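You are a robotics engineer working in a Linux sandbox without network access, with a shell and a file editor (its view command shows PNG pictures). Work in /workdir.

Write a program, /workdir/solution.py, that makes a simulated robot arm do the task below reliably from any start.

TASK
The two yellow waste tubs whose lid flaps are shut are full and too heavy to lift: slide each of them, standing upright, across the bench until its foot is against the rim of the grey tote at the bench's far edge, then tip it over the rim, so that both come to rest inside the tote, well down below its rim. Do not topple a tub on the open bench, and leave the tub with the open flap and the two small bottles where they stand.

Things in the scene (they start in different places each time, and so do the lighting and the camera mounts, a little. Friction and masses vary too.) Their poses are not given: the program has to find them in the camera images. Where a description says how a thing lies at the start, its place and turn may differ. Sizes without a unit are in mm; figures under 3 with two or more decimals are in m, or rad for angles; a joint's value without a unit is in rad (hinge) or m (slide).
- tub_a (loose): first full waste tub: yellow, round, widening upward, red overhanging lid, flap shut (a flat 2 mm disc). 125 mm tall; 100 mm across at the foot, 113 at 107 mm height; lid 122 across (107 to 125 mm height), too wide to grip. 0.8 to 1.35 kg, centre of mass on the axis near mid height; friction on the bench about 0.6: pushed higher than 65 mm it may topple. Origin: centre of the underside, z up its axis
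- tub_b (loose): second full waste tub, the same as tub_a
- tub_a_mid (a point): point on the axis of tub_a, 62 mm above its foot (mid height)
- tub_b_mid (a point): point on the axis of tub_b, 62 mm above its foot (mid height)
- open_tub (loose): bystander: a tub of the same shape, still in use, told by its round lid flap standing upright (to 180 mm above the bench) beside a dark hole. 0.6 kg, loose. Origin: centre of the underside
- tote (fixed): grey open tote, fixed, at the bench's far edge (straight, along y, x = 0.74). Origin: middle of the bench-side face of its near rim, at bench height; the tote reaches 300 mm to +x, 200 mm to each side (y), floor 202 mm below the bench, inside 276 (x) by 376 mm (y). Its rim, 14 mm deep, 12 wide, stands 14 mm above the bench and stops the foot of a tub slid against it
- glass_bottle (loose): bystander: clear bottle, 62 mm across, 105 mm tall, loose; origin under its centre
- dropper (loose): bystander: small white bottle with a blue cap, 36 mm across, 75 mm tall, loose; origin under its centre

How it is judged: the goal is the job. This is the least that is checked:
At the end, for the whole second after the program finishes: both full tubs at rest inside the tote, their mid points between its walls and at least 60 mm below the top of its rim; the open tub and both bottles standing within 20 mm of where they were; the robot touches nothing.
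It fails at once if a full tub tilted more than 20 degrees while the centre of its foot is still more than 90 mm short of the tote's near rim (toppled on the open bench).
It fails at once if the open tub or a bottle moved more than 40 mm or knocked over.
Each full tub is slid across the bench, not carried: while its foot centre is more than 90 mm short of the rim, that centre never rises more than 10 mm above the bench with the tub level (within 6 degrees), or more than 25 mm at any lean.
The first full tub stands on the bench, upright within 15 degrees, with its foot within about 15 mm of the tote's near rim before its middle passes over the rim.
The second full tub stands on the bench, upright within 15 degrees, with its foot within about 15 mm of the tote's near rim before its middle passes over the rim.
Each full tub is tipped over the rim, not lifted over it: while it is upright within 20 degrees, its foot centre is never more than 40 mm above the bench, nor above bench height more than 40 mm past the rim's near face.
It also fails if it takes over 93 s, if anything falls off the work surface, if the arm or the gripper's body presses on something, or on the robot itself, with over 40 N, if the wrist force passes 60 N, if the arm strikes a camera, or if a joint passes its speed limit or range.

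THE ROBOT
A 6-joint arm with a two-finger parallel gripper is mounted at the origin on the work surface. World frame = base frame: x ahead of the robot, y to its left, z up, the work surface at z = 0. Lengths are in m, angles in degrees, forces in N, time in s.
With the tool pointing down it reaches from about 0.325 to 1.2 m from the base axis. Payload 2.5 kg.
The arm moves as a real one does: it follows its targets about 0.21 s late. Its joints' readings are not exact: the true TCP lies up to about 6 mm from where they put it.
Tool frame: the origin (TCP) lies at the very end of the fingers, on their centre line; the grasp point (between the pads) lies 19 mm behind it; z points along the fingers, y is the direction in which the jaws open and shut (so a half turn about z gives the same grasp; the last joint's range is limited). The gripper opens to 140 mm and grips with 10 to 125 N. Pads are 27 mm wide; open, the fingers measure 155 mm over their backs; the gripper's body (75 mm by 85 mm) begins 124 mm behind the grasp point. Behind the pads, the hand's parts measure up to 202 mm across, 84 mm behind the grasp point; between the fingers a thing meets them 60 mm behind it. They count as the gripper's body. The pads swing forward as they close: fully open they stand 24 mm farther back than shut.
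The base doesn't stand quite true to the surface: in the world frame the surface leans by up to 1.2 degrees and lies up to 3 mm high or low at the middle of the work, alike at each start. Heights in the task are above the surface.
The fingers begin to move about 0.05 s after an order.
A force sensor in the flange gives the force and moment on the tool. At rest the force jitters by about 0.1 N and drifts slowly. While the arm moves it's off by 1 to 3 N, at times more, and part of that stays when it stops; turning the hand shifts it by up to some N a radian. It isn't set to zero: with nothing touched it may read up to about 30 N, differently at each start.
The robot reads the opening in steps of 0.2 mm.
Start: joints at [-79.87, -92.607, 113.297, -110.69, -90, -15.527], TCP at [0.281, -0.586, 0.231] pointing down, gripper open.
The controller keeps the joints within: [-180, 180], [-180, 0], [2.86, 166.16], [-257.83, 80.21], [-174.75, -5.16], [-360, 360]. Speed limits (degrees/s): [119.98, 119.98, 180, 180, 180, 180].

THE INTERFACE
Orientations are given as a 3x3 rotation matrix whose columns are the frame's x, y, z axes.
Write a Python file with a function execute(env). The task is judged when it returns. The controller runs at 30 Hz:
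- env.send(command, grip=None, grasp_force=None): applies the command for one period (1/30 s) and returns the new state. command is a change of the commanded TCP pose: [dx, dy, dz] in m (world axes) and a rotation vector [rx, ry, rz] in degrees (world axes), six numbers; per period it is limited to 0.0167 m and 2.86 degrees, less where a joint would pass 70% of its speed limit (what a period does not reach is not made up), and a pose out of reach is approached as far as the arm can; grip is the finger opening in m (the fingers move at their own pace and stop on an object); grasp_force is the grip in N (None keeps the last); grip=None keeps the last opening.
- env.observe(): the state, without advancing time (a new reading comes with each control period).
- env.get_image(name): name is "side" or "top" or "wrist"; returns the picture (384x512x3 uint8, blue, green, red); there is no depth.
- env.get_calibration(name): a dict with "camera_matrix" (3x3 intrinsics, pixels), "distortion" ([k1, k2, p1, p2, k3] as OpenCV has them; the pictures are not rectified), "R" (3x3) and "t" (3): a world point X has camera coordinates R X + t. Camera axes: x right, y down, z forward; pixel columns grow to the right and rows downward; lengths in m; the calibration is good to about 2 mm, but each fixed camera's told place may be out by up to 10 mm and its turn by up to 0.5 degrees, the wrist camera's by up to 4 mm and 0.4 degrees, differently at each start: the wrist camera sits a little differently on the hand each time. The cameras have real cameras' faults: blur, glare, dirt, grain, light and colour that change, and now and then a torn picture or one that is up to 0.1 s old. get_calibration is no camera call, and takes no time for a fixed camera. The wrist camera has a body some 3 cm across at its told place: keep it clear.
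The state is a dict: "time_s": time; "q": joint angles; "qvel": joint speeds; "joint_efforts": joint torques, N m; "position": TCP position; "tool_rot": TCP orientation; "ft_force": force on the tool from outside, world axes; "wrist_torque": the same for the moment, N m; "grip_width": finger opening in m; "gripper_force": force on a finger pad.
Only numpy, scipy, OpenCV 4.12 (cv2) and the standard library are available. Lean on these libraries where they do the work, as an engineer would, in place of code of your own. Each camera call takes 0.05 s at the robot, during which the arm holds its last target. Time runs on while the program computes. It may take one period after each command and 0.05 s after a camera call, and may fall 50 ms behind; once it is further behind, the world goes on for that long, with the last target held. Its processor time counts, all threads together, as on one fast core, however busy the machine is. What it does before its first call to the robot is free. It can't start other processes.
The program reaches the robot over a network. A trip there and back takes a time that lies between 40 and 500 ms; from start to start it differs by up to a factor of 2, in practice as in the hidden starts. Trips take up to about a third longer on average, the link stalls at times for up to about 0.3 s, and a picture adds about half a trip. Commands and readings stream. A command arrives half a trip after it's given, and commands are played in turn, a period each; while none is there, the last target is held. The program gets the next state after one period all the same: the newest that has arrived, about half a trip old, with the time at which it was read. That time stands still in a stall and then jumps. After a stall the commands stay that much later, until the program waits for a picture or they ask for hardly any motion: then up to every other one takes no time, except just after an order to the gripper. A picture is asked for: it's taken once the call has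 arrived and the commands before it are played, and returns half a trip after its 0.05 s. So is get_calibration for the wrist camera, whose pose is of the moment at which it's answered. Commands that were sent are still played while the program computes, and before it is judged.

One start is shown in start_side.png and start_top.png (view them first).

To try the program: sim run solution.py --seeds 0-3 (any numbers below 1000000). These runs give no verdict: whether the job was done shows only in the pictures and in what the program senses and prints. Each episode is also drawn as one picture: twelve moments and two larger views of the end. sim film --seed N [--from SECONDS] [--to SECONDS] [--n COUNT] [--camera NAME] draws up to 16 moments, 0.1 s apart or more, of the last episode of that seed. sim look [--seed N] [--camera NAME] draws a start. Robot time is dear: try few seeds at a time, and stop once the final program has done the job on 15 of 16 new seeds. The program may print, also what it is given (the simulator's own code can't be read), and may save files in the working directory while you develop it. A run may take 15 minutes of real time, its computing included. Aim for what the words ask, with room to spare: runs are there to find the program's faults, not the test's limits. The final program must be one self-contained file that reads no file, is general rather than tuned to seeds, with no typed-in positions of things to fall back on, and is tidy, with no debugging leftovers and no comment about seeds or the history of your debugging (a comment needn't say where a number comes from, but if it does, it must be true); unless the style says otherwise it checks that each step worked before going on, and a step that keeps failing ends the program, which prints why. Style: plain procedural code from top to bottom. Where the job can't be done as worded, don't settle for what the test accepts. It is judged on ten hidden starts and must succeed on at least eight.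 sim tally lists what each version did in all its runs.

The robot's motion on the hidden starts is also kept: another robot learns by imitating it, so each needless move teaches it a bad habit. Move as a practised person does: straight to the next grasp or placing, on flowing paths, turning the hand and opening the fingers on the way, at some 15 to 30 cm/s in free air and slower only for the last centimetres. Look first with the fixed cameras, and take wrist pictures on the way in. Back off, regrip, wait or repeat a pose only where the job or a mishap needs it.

View /workdir/start_side.png

View /workdir/start_top.png

```bash
cd /workdir; ls -la; sim --help; nproc; python -V
```

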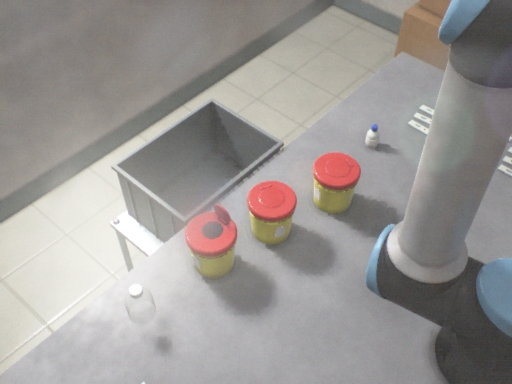

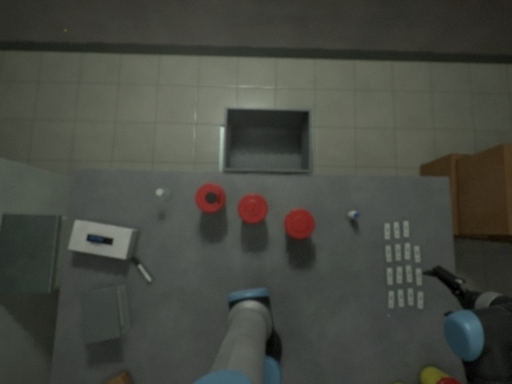

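```text
total 472
drwxr-xr-x  3 agent agent   4096 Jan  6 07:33 .
drwxr-xr-x 23 root  root    4096 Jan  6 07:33 ..
drwxr-xr-x  2 agent agent   4096 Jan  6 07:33 pics
-rw-r--r--  1 agent agent 245724 Jan  1  1970 start_side.png
-rw-r--r--  1 agent agent 223455 Jan  1  1970 start_top.png
usage: sim [-h] {run,look,film,tally} ...

positional arguments:
  {run,look,film,tally}

options:
  -h, --help            show this help message and exit
4
Python 3.13.15
```

```bash
cd /workdir; for c in run look film tally; do sim $c --help; done; for s in 0 1 2 3 4 5; do sim look --seed $s; done; ls pics
```

```text
usage: sim run [-h] [--seeds SEEDS] [--film] program

positional arguments:
  program

options:
  -h, --help     show this help message and exit
  --seeds SEEDS
  --film
usage: sim look [-h] [--seed SEED] [--camera CAMERA]

options:
  -h, --help       show this help message and exit
  --seed SEED
  --camera CAMERA
usage: sim film [-h] [--seed SEED] [--from START] [--to STOP] [--n N]
                [--camera CAMERA]

options:
  -h, --help       show this help message and exit
  --seed SEED
  --from START
  --to STOP
  --n N
  --camera CAMERA
usage: sim tally [-h] [program]

positional arguments:
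  program

options:
  -h, --help  show this help message and exit
picture: /workdir/pics/look_1.png
picture: /workdir/pics/look_2.png
picture: /workdir/pics/look_3.png
picture: /workdir/pics/look_4.png
picture: /workdir/pics/look_5.png
picture: /workdir/pics/look_6.png
look_1.png
look_2.png
look_3.png
look_4.png
look_5.png
look_6.png
```

```bash
cd /workdir; python -c "
import cv2
for i in range(1,7): print(cv2.imread(f'pics/look_{i}.png').shape)"
```

View /workdir/pics/look_1.png

```text
(384, 512, 3)
(384, 512, 3)
(384, 512, 3)
(384, 512, 3)
(384, 512, 3)
(384, 512, 3)
```

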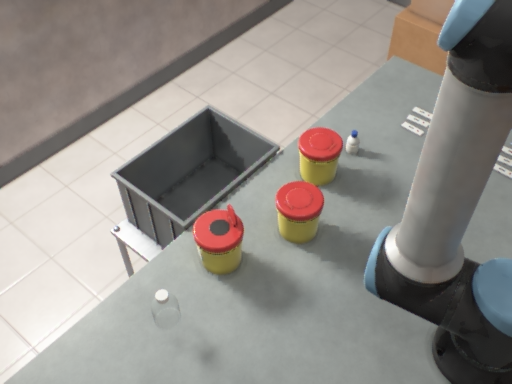

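```bash
cd /workdir; mkdir -p data; cat > probe.py <<'E'
import numpy as np, pickle, glob, time
def execute(env):
    n=len(glob.glob('data/p_*.pkl'))
    d={'s':env.observe()}
    for c in ('top','side','wrist'):
        d[c]=env.get_image(c); d[c+'_cal']=env.get_calibration(c)
        print(c, env.observe()['time_s'])
    d['top2']=env.get_image('top'); d['side2']=env.get_image('side')
    import os
    pickle.dump(d,open('data/p_%d.pkl'%time.time_ns(),'wb'))
    np.set_printoptions(precision=4,suppress=True)
    for c in ('top','side','wrist'):
        k=d[c+'_cal']; print(c, -np.array(k['R']).T@k['t'])
    if n==0: print({k:v for k,v in d.items() if k.endswith('cal') or k=='s'})
E
sim run probe.py --seeds 0-0; sim run probe.py --seeds 1-11; ls data pics
```

```text
seed 0: ran (2.0 s)
  peaks (forces smoothed over 0.04 s; joint_speed as a share of its limit): {'wrist_N': 0.03, 'joint_speed': 0.0}
  printed:
    top 0.1
    side 0.2417
    wrist 0.4083
    top [0.4767 0.0098 1.2151]
    side [-0.0136  0.7396  1.176 ]
    wrist [ 0.3014 -0.6598  0.4551]
    {'s': {'time_s': 0.0, 'q': array([ -79.8707,  -92.6074,  113.2974, -110.6896,  -90.0003,  -15.5281]), 'qvel': array([ 0.0946, -0.0461, -0.1767, -0.0712, -0.1422, -0.0218]), 'joint_efforts': array([  0.4218, -40.7408, -44.6806,  -4.288 ,   0.002 ,   0.0082]), 'position': array([ 0.2814, -0.5859,  0.2312]), 'tool_rot': array([[ 0.433 , -0.9014, -0.    ],
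           [-0.9014, -0.433 ,  0.    ],
           [-0.    ,  0.    , -1.    ]]), 'ft_force': array([  6.6297,  12.2062, -20.4112]), 'wrist_torque': array([ 0.3889, -0.0353,  0.1063]), 'gripper_force': 0.0, 'grip_width': 0.14012}, 'top_cal': {'camera_matrix': array([[278.592 ,   0.    , 259.2333],
           [  0.    , 278.592 , 194.8707],
           [  0.    ,   0.    ,   1.    ]]), 'distortion': array([0., 0., 0., 0., 0.]), 'R': array([[ 0.0082, -1.    ,  0.0044],
           [-0.9931, -0.0087, -0.1168],
           [ 0.1169, -0.0034, -0.9931]]), 't': array([0.0006, 0.6155, 1.1511])}, 'side_cal': {'camera_matrix': array([[565.84,   0.  , 263.1 ],
           [  0.  , 565.84, 198.62],
           [  0.  ,   0.  ,   1.  ]]), 'distortion': array([0.0956, 0.    , 0.    , 0.    , 0.    ]), 'R': array([[-0.7588, -0.6513,  0.005 ],
           [-0.4965,  0.5734, -0.6516],
           [ 0.4216, -0.4969, -0.7585]]), 't': array([0.4655, 0.3355, 1.2653])}, 'wrist_cal': {'camera_matrix': array([[345.92,   0.  , 256.3 ],
           [  0.  , 345.76, 191.82],
           [  0.  ,   0.  ,   1.  ]]), 'distortion': array([-0.028 ,  0.0185,  0.    ,  0.    ,  0.    ]), 'R': array([[-0.9019, -0.432 ,  0.0003],
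           [-0.4208,  0.8787,  0.2256],
           [-0.0977,  0.2034, -0.9742]]), 't': array([-0.0133,  0.6039,  0.607 ])}}
1 run
seed 1: ran (1.95 s)
  peaks (forces smoothed over 0.04 s; joint_speed as a share of its limit): {'wrist_N': 0.03, 'joint_speed': 0.0}
  printed:
    top 0.1
    side 0.2167
    wrist 0.3917
    top [0.471  0.0319 1.1938]
    side [0.003  0.7366 1.1722]
    wrist [ 0.3014 -0.6598  0.4551]
seed 2: ran (2.05 s)
  peaks (forces smoothed over 0.04 s; joint_speed as a share of its limit): {'wrist_N': 0.03, 'joint_speed': 0.0}
  printed:
    top 0.2083
    side 0.3167
    wrist 0.4917
    top [0.4724 0.0013 1.1996]
    side [-0.0109  0.75    1.1811]
    wrist [ 0.3014 -0.6598  0.4551]
seed 3: ran (1.94 s)
  peaks (forces smoothed over 0.04 s; joint_speed as a share of its limit): {'wrist_N': 0.03, 'joint_speed': 0.0}
  printed:
    top 0.1
    side 0.2167
    wrist 0.3833
    top [ 0.501  -0.0018  1.2315]
    side [0.0037 0.7539 1.1705]
    wrist [ 0.3014 -0.6598  0.4551]
seed 4: ran (2.07 s)
  peaks (forces smoothed over 0.04 s; joint_speed as a share of its limit): {'wrist_N': 0.03, 'joint_speed': 0.0}
  printed:
    top 0.1083
    side 0.2417
    wrist 0.4583
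    top [0.4886 0.0022 1.2159]
    side [-0.0207  0.7466  1.1706]
    wrist [ 0.3014 -0.6598  0.4551]
seed 5: ran (2.21 s)
  peaks (forces smoothed over 0.04 s; joint_speed as a share of its limit): {'wrist_N': 0.03, 'joint_speed': 0.0}
  printed:
    top 0.1
    side 0.45
    wrist 0.6333
    top [0.4771 0.0098 1.2247]
    side [-0.0092  0.7358  1.1928]
    wrist [ 0.3014 -0.6598  0.4551]
seed 6: ran (1.98 s)
  peaks (forces smoothed over 0.04 s; joint_speed as a share of its limit): {'wrist_N': 0.03, 'joint_speed': 0.0}
  printed:
    top 0.0917
    side 0.2667
    wrist 0.425
    top [0.467  0.0155 1.1944]
    side [-0.0138  0.767   1.1656]
    wrist [ 0.3014 -0.6598  0.4551]
seed 7: ran (1.95 s)
  peaks (forces smoothed over 0.04 s; joint_speed as a share of its limit): {'wrist_N': 0.03, 'joint_speed': 0.0}
  printed:
    top 0.1
    side 0.2083
    wrist 0.3833
    top [0.4549 0.009  1.2035]
    side [-0.022   0.7358  1.1724]
    wrist [ 0.3014 -0.6598  0.4551]
seed 8: ran (1.94 s)
  peaks (forces smoothed over 0.04 s; joint_speed as a share of its limit): {'wrist_N': 0.03, 'joint_speed': 0.0}
  printed:
    top 0.1083
    side 0.2167
    wrist 0.3917
    top [0.4732 0.0224 1.2315]
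    side [0.0101 0.7551 1.1735]
    wrist [ 0.3014 -0.6598  0.4551]
seed 9: ran (1.92 s)
  peaks (forces smoothed over 0.04 s; joint_speed as a share of its limit): {'wrist_N': 0.03, 'joint_speed': 0.0}
  printed:
    top 0.1
    side 0.2083
    wrist 0.375
    top [0.4905 0.0071 1.2127]
    side [-0.0221  0.7618  1.1729]
    wrist [ 0.3014 -0.6598  0.4551]
seed 10: ran (2.12 s)
  peaks (forces smoothed over 0.04 s; joint_speed as a share of its limit): {'wrist_N': 0.03, 'joint_speed': 0.0}
  printed:
    top 0.125
    side 0.2583
    wrist 0.4833
    top [0.4699 0.0006 1.2156]
    side [-0.0033  0.7662  1.1714]
    wrist [ 0.3014 -0.6598  0.4551]
seed 11: ran (2.14 s)
  peaks (forces smoothed over 0.04 s; joint_speed as a share of its limit): {'wrist_N': 0.03, 'joint_speed': 0.0}
  printed:
    top 0.1167
    side 0.275
    wrist 0.5
    top [0.4825 0.0113 1.2297]
    side [0.0046 0.7253 1.1847]
    wrist [ 0.3014 -0.6598  0.4551]
11 run
data:
p_1799220838782819530.pkl
p_1799220841716582925.pkl
p_1799220841731517034.pkl
p_1799220841742662443.pkl
p_1799220841771090452.pkl
p_1799220844599424533.pkl
p_1799220844993970060.pkl
p_1799220845105265383.pkl
p_1799220845141055341.pkl
p_1799220847697684878.pkl
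p_1799220847956582573.pkl
p_1799220848194842909.pkl

pics:
look_1.png
look_2.png
look_3.png
look_4.png
look_5.png
look_6.png
```

```bash
cd /workdir; cat > mont.py <<'E'
import pickle,glob,cv2,numpy as np
D=[pickle.load(open(f,'rb')) for f in sorted(glob.glob('data/p_*'))]
T=[cv2.resize(d['top'][80:300,110:410],None,fx=1.6,fy=1.6,interpolation=cv2.INTER_CUBIC) for d in D]
cv2.imwrite('m_top.png',np.vstack([np.hstack(T[i:i+4]) for i in (0,4,8)]))
T=[d['side'] for d in D]
cv2.imwrite('m_side.png',np.vstack([np.hstack(T[i:i+4]) for i in (0,4,8)]))
cv2.imwrite('m_w.png',D[0]['wrist'])
E
python mont.py
```

View /workdir/m_top.png

View /workdir/m_side.png

View /workdir/m_w.png

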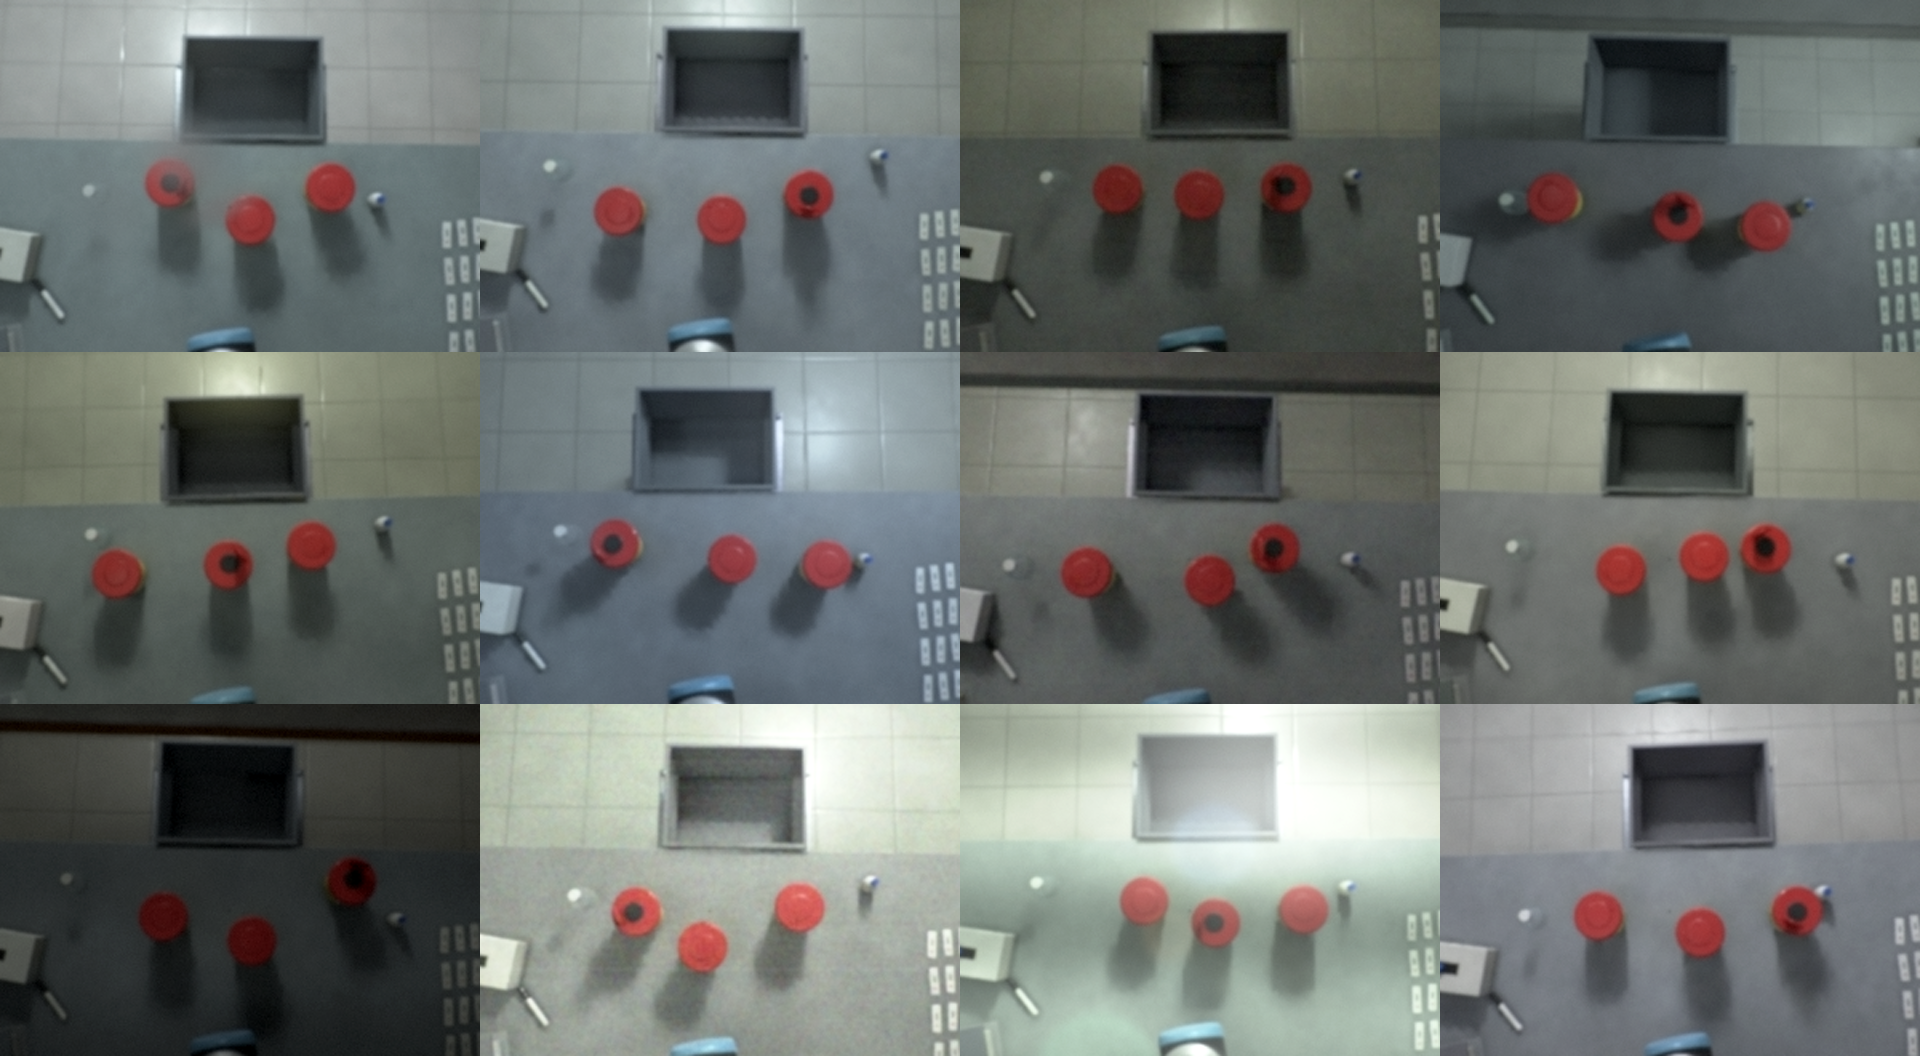

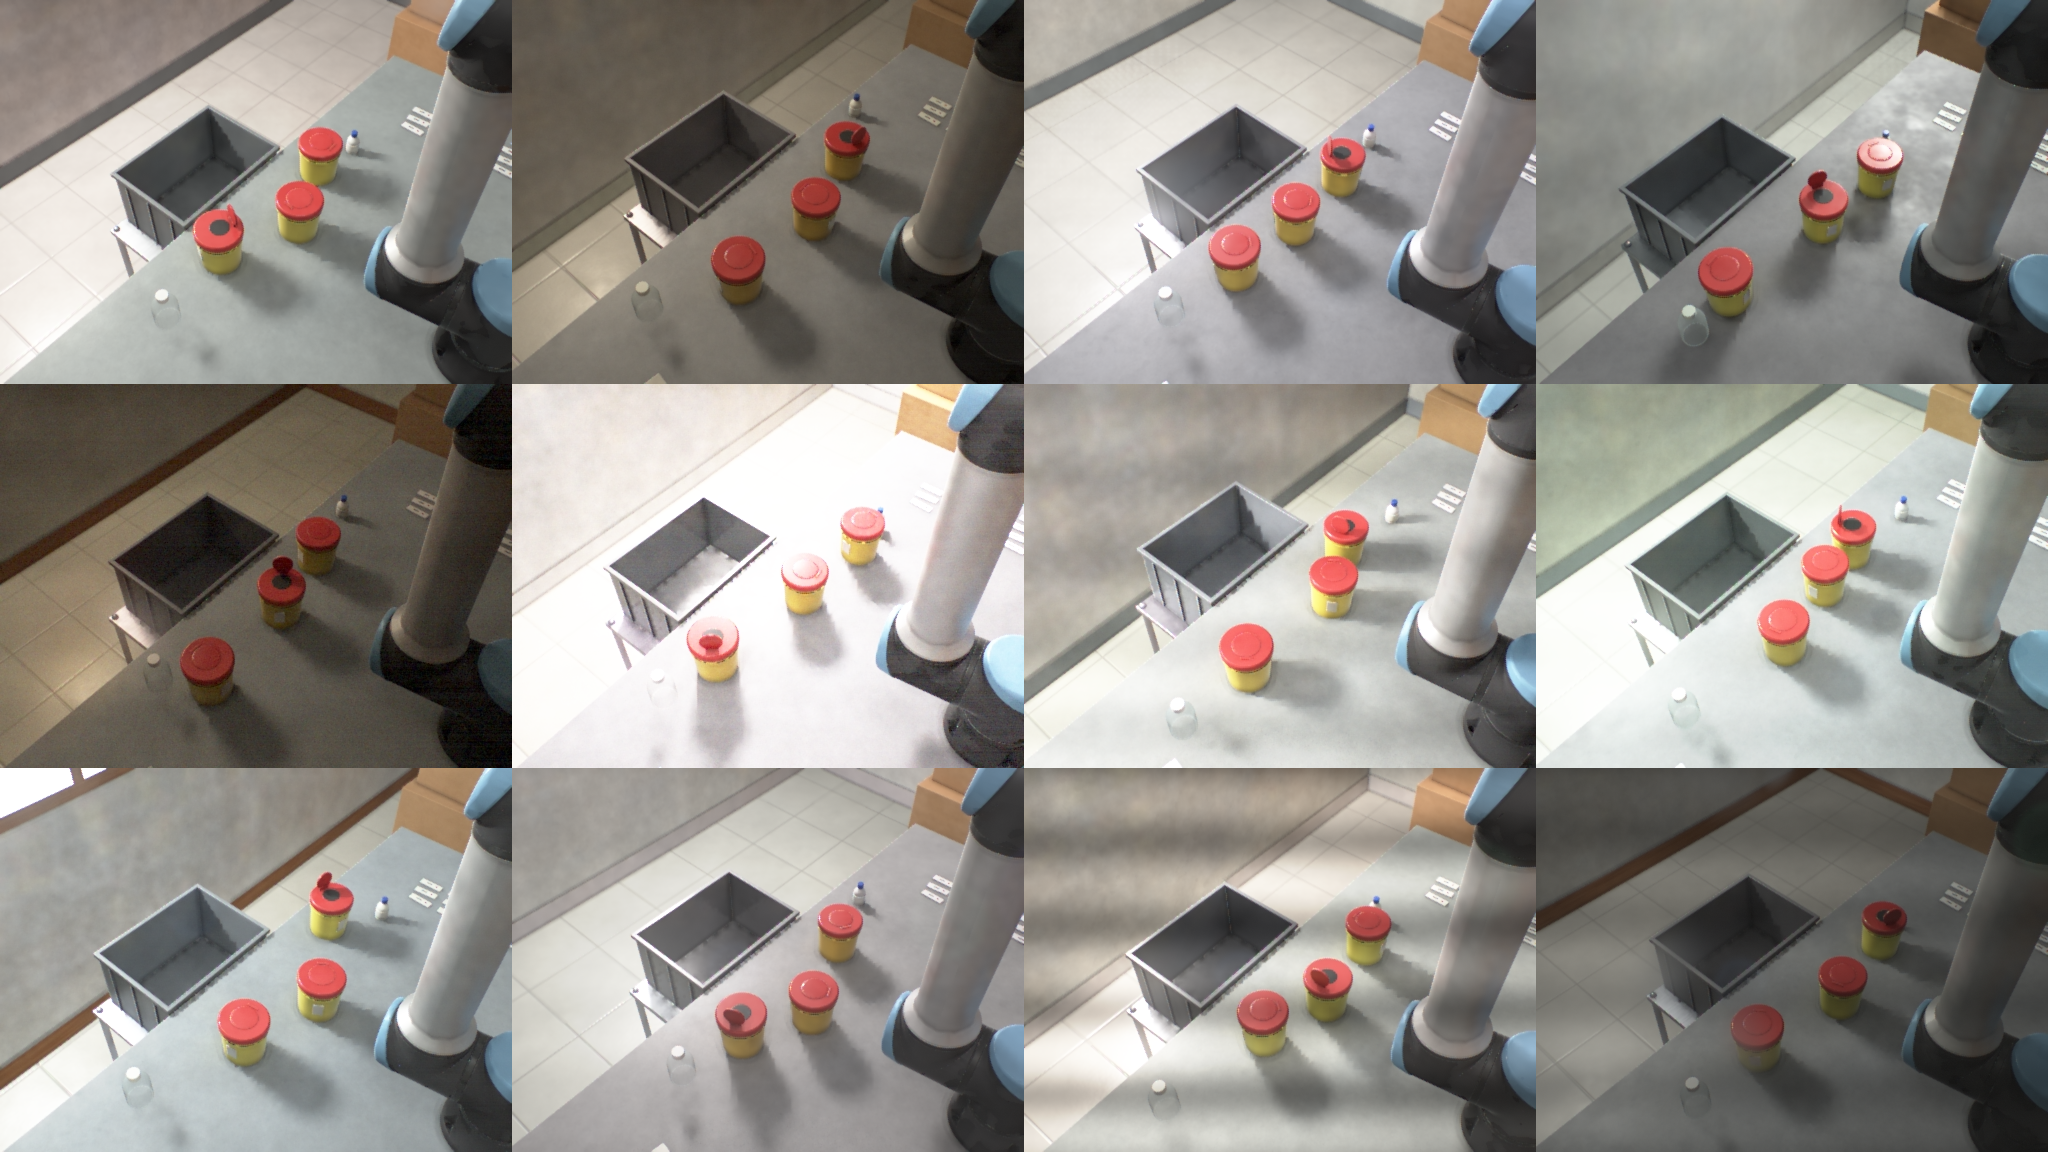

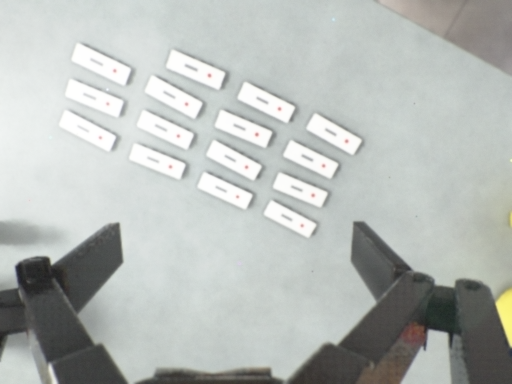

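```bash
cd /workdir; cat > a1.py <<'E'
import pickle,glob,cv2,numpy as np
np.set_printoptions(precision=3,suppress=True,linewidth=200)
D=[pickle.load(open(f,'rb')) for f in sorted(glob.glob('data/p_*'))]
def proj(c,P):
    return cv2.projectPoints(P.reshape(-1,3),cv2.Rodrigues(c['R'])[0],c['t'],c['camera_matrix'],c['distortion'])[0].reshape(P.shape[:-1]+(2,))
def ortho(d,n,z,xr=(.3,1.1),yr=(.6,-.6),s=.0025):
    X,Y=np.meshgrid(np.arange(xr[1],xr[0],-s),np.arange(yr[0],yr[1],-s),indexing='ij')
    uv=proj(d[n+'_cal'],np.dstack([X,Y,X*0+z])).astype('f4')
    return cv2.remap(d[n],uv,None,cv2.INTER_CUBIC),X,Y
for d in D:
    for n in ('top','side'):
        o,X,Y=ortho(d,n,.122); o=o.astype('f4')
        r=(o[...,2]-o[...,1])/(o[...,2]+o[...,1]+10)
        m=(r>.25).astype('u1')
        N,L,S,C=cv2.connectedComponentsWithStats(m)
        print(n,[(round(float(X[L==i].mean()),3),round(float(Y[L==i].mean()),3),int(S[i,4])) for i in range(1,N) if S[i,4]>500])
for n in ('top','side'):
    T=[]
    for d in D:
        o=ortho(d,n,.014)[0]; o=np.clip(o*(110/np.median(o)),0,255).astype('u1'); o[144,::6]=(0,255,0); o[::6,240]=(0,255,0); T.append(o)
    cv2.imwrite(f'm_{n}.png',np.vstack([np.hstack(T[i:i+4]) for i in (0,4,8)]))
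E
python a1.py
```

View /workdir/m_top.png

View /workdir/m_side.png

```text
top [(0.599, -0.219, 1740), (0.584, 0.198, 549), (0.514, -0.024, 1554)]
side [(0.589, 0.191, 1618), (0.583, -0.198, 1904), (0.502, -0.006, 1878)]
top [(0.564, -0.226, 1546), (0.515, 0.247, 1667), (0.497, -0.009, 1694)]
side [(0.567, -0.218, 1858), (0.516, 0.257, 1924), (0.501, -0.001, 1996)]
top [(0.589, -0.18, 1637), (0.587, 0.231, 1802), (0.573, 0.032, 1778)]
side [(0.59, -0.167, 1624), (0.586, 0.24, 1767), (0.574, 0.042, 1862)]
top [(0.563, 0.308, 1772), (0.521, 0.008, 1622), (0.503, -0.205, 1727)]
side [(0.56, 0.302, 1862), (0.527, -0.001, 1727)]
top [(0.588, -0.178, 1737), (0.546, 0.027, 1515), (0.532, 0.3, 1740)]
side [(0.585, -0.168, 2004), (0.547, 0.029, 1965), (0.525, 0.308, 1884)]
top [(0.58, 0.254, 1318), (0.54, -0.033, 1596), (0.524, -0.269, 1612)]
side [(0.559, 0.288, 620)]
top [(0.59, -0.188, 1680), (0.522, 0.265, 1775), (0.509, -0.031, 1800)]
side [(0.592, -0.179, 1874), (0.526, 0.276, 1869), (0.511, -0.023, 1938)]
top [(0.58, -0.189, 1683), (0.556, -0.04, 1790), (0.517, 0.161, 1792)]
side [(0.58, -0.174, 1580), (0.556, -0.025, 1837), (0.516, 0.176, 1766)]
top [(1.014, -0.021, 2725), (0.626, -0.276, 1794), (0.527, 0.193, 1905), (0.472, -0.027, 1892)]
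side [(0.629, -0.287, 1902), (0.521, 0.191, 1854), (0.468, -0.031, 1886)]
top [(0.579, -0.176, 1616), (0.561, 0.223, 1405), (0.479, 0.06, 1627)]
side [(0.559, -0.149, 1785), (0.529, 0.242, 1193), (0.459, 0.08, 1738)]
top [(0.545, 0.164, 1077)]
side [(0.565, 0.167, 1798), (0.547, -0.232, 1907), (0.512, -0.011, 1670)]
top [(0.543, 0.234, 1722), (0.538, -0.254, 1587), (0.493, -0.016, 1727)]
side [(0.539, 0.237, 1274), (0.54, -0.235, 1697), (0.495, 0.002, 1867)]
```

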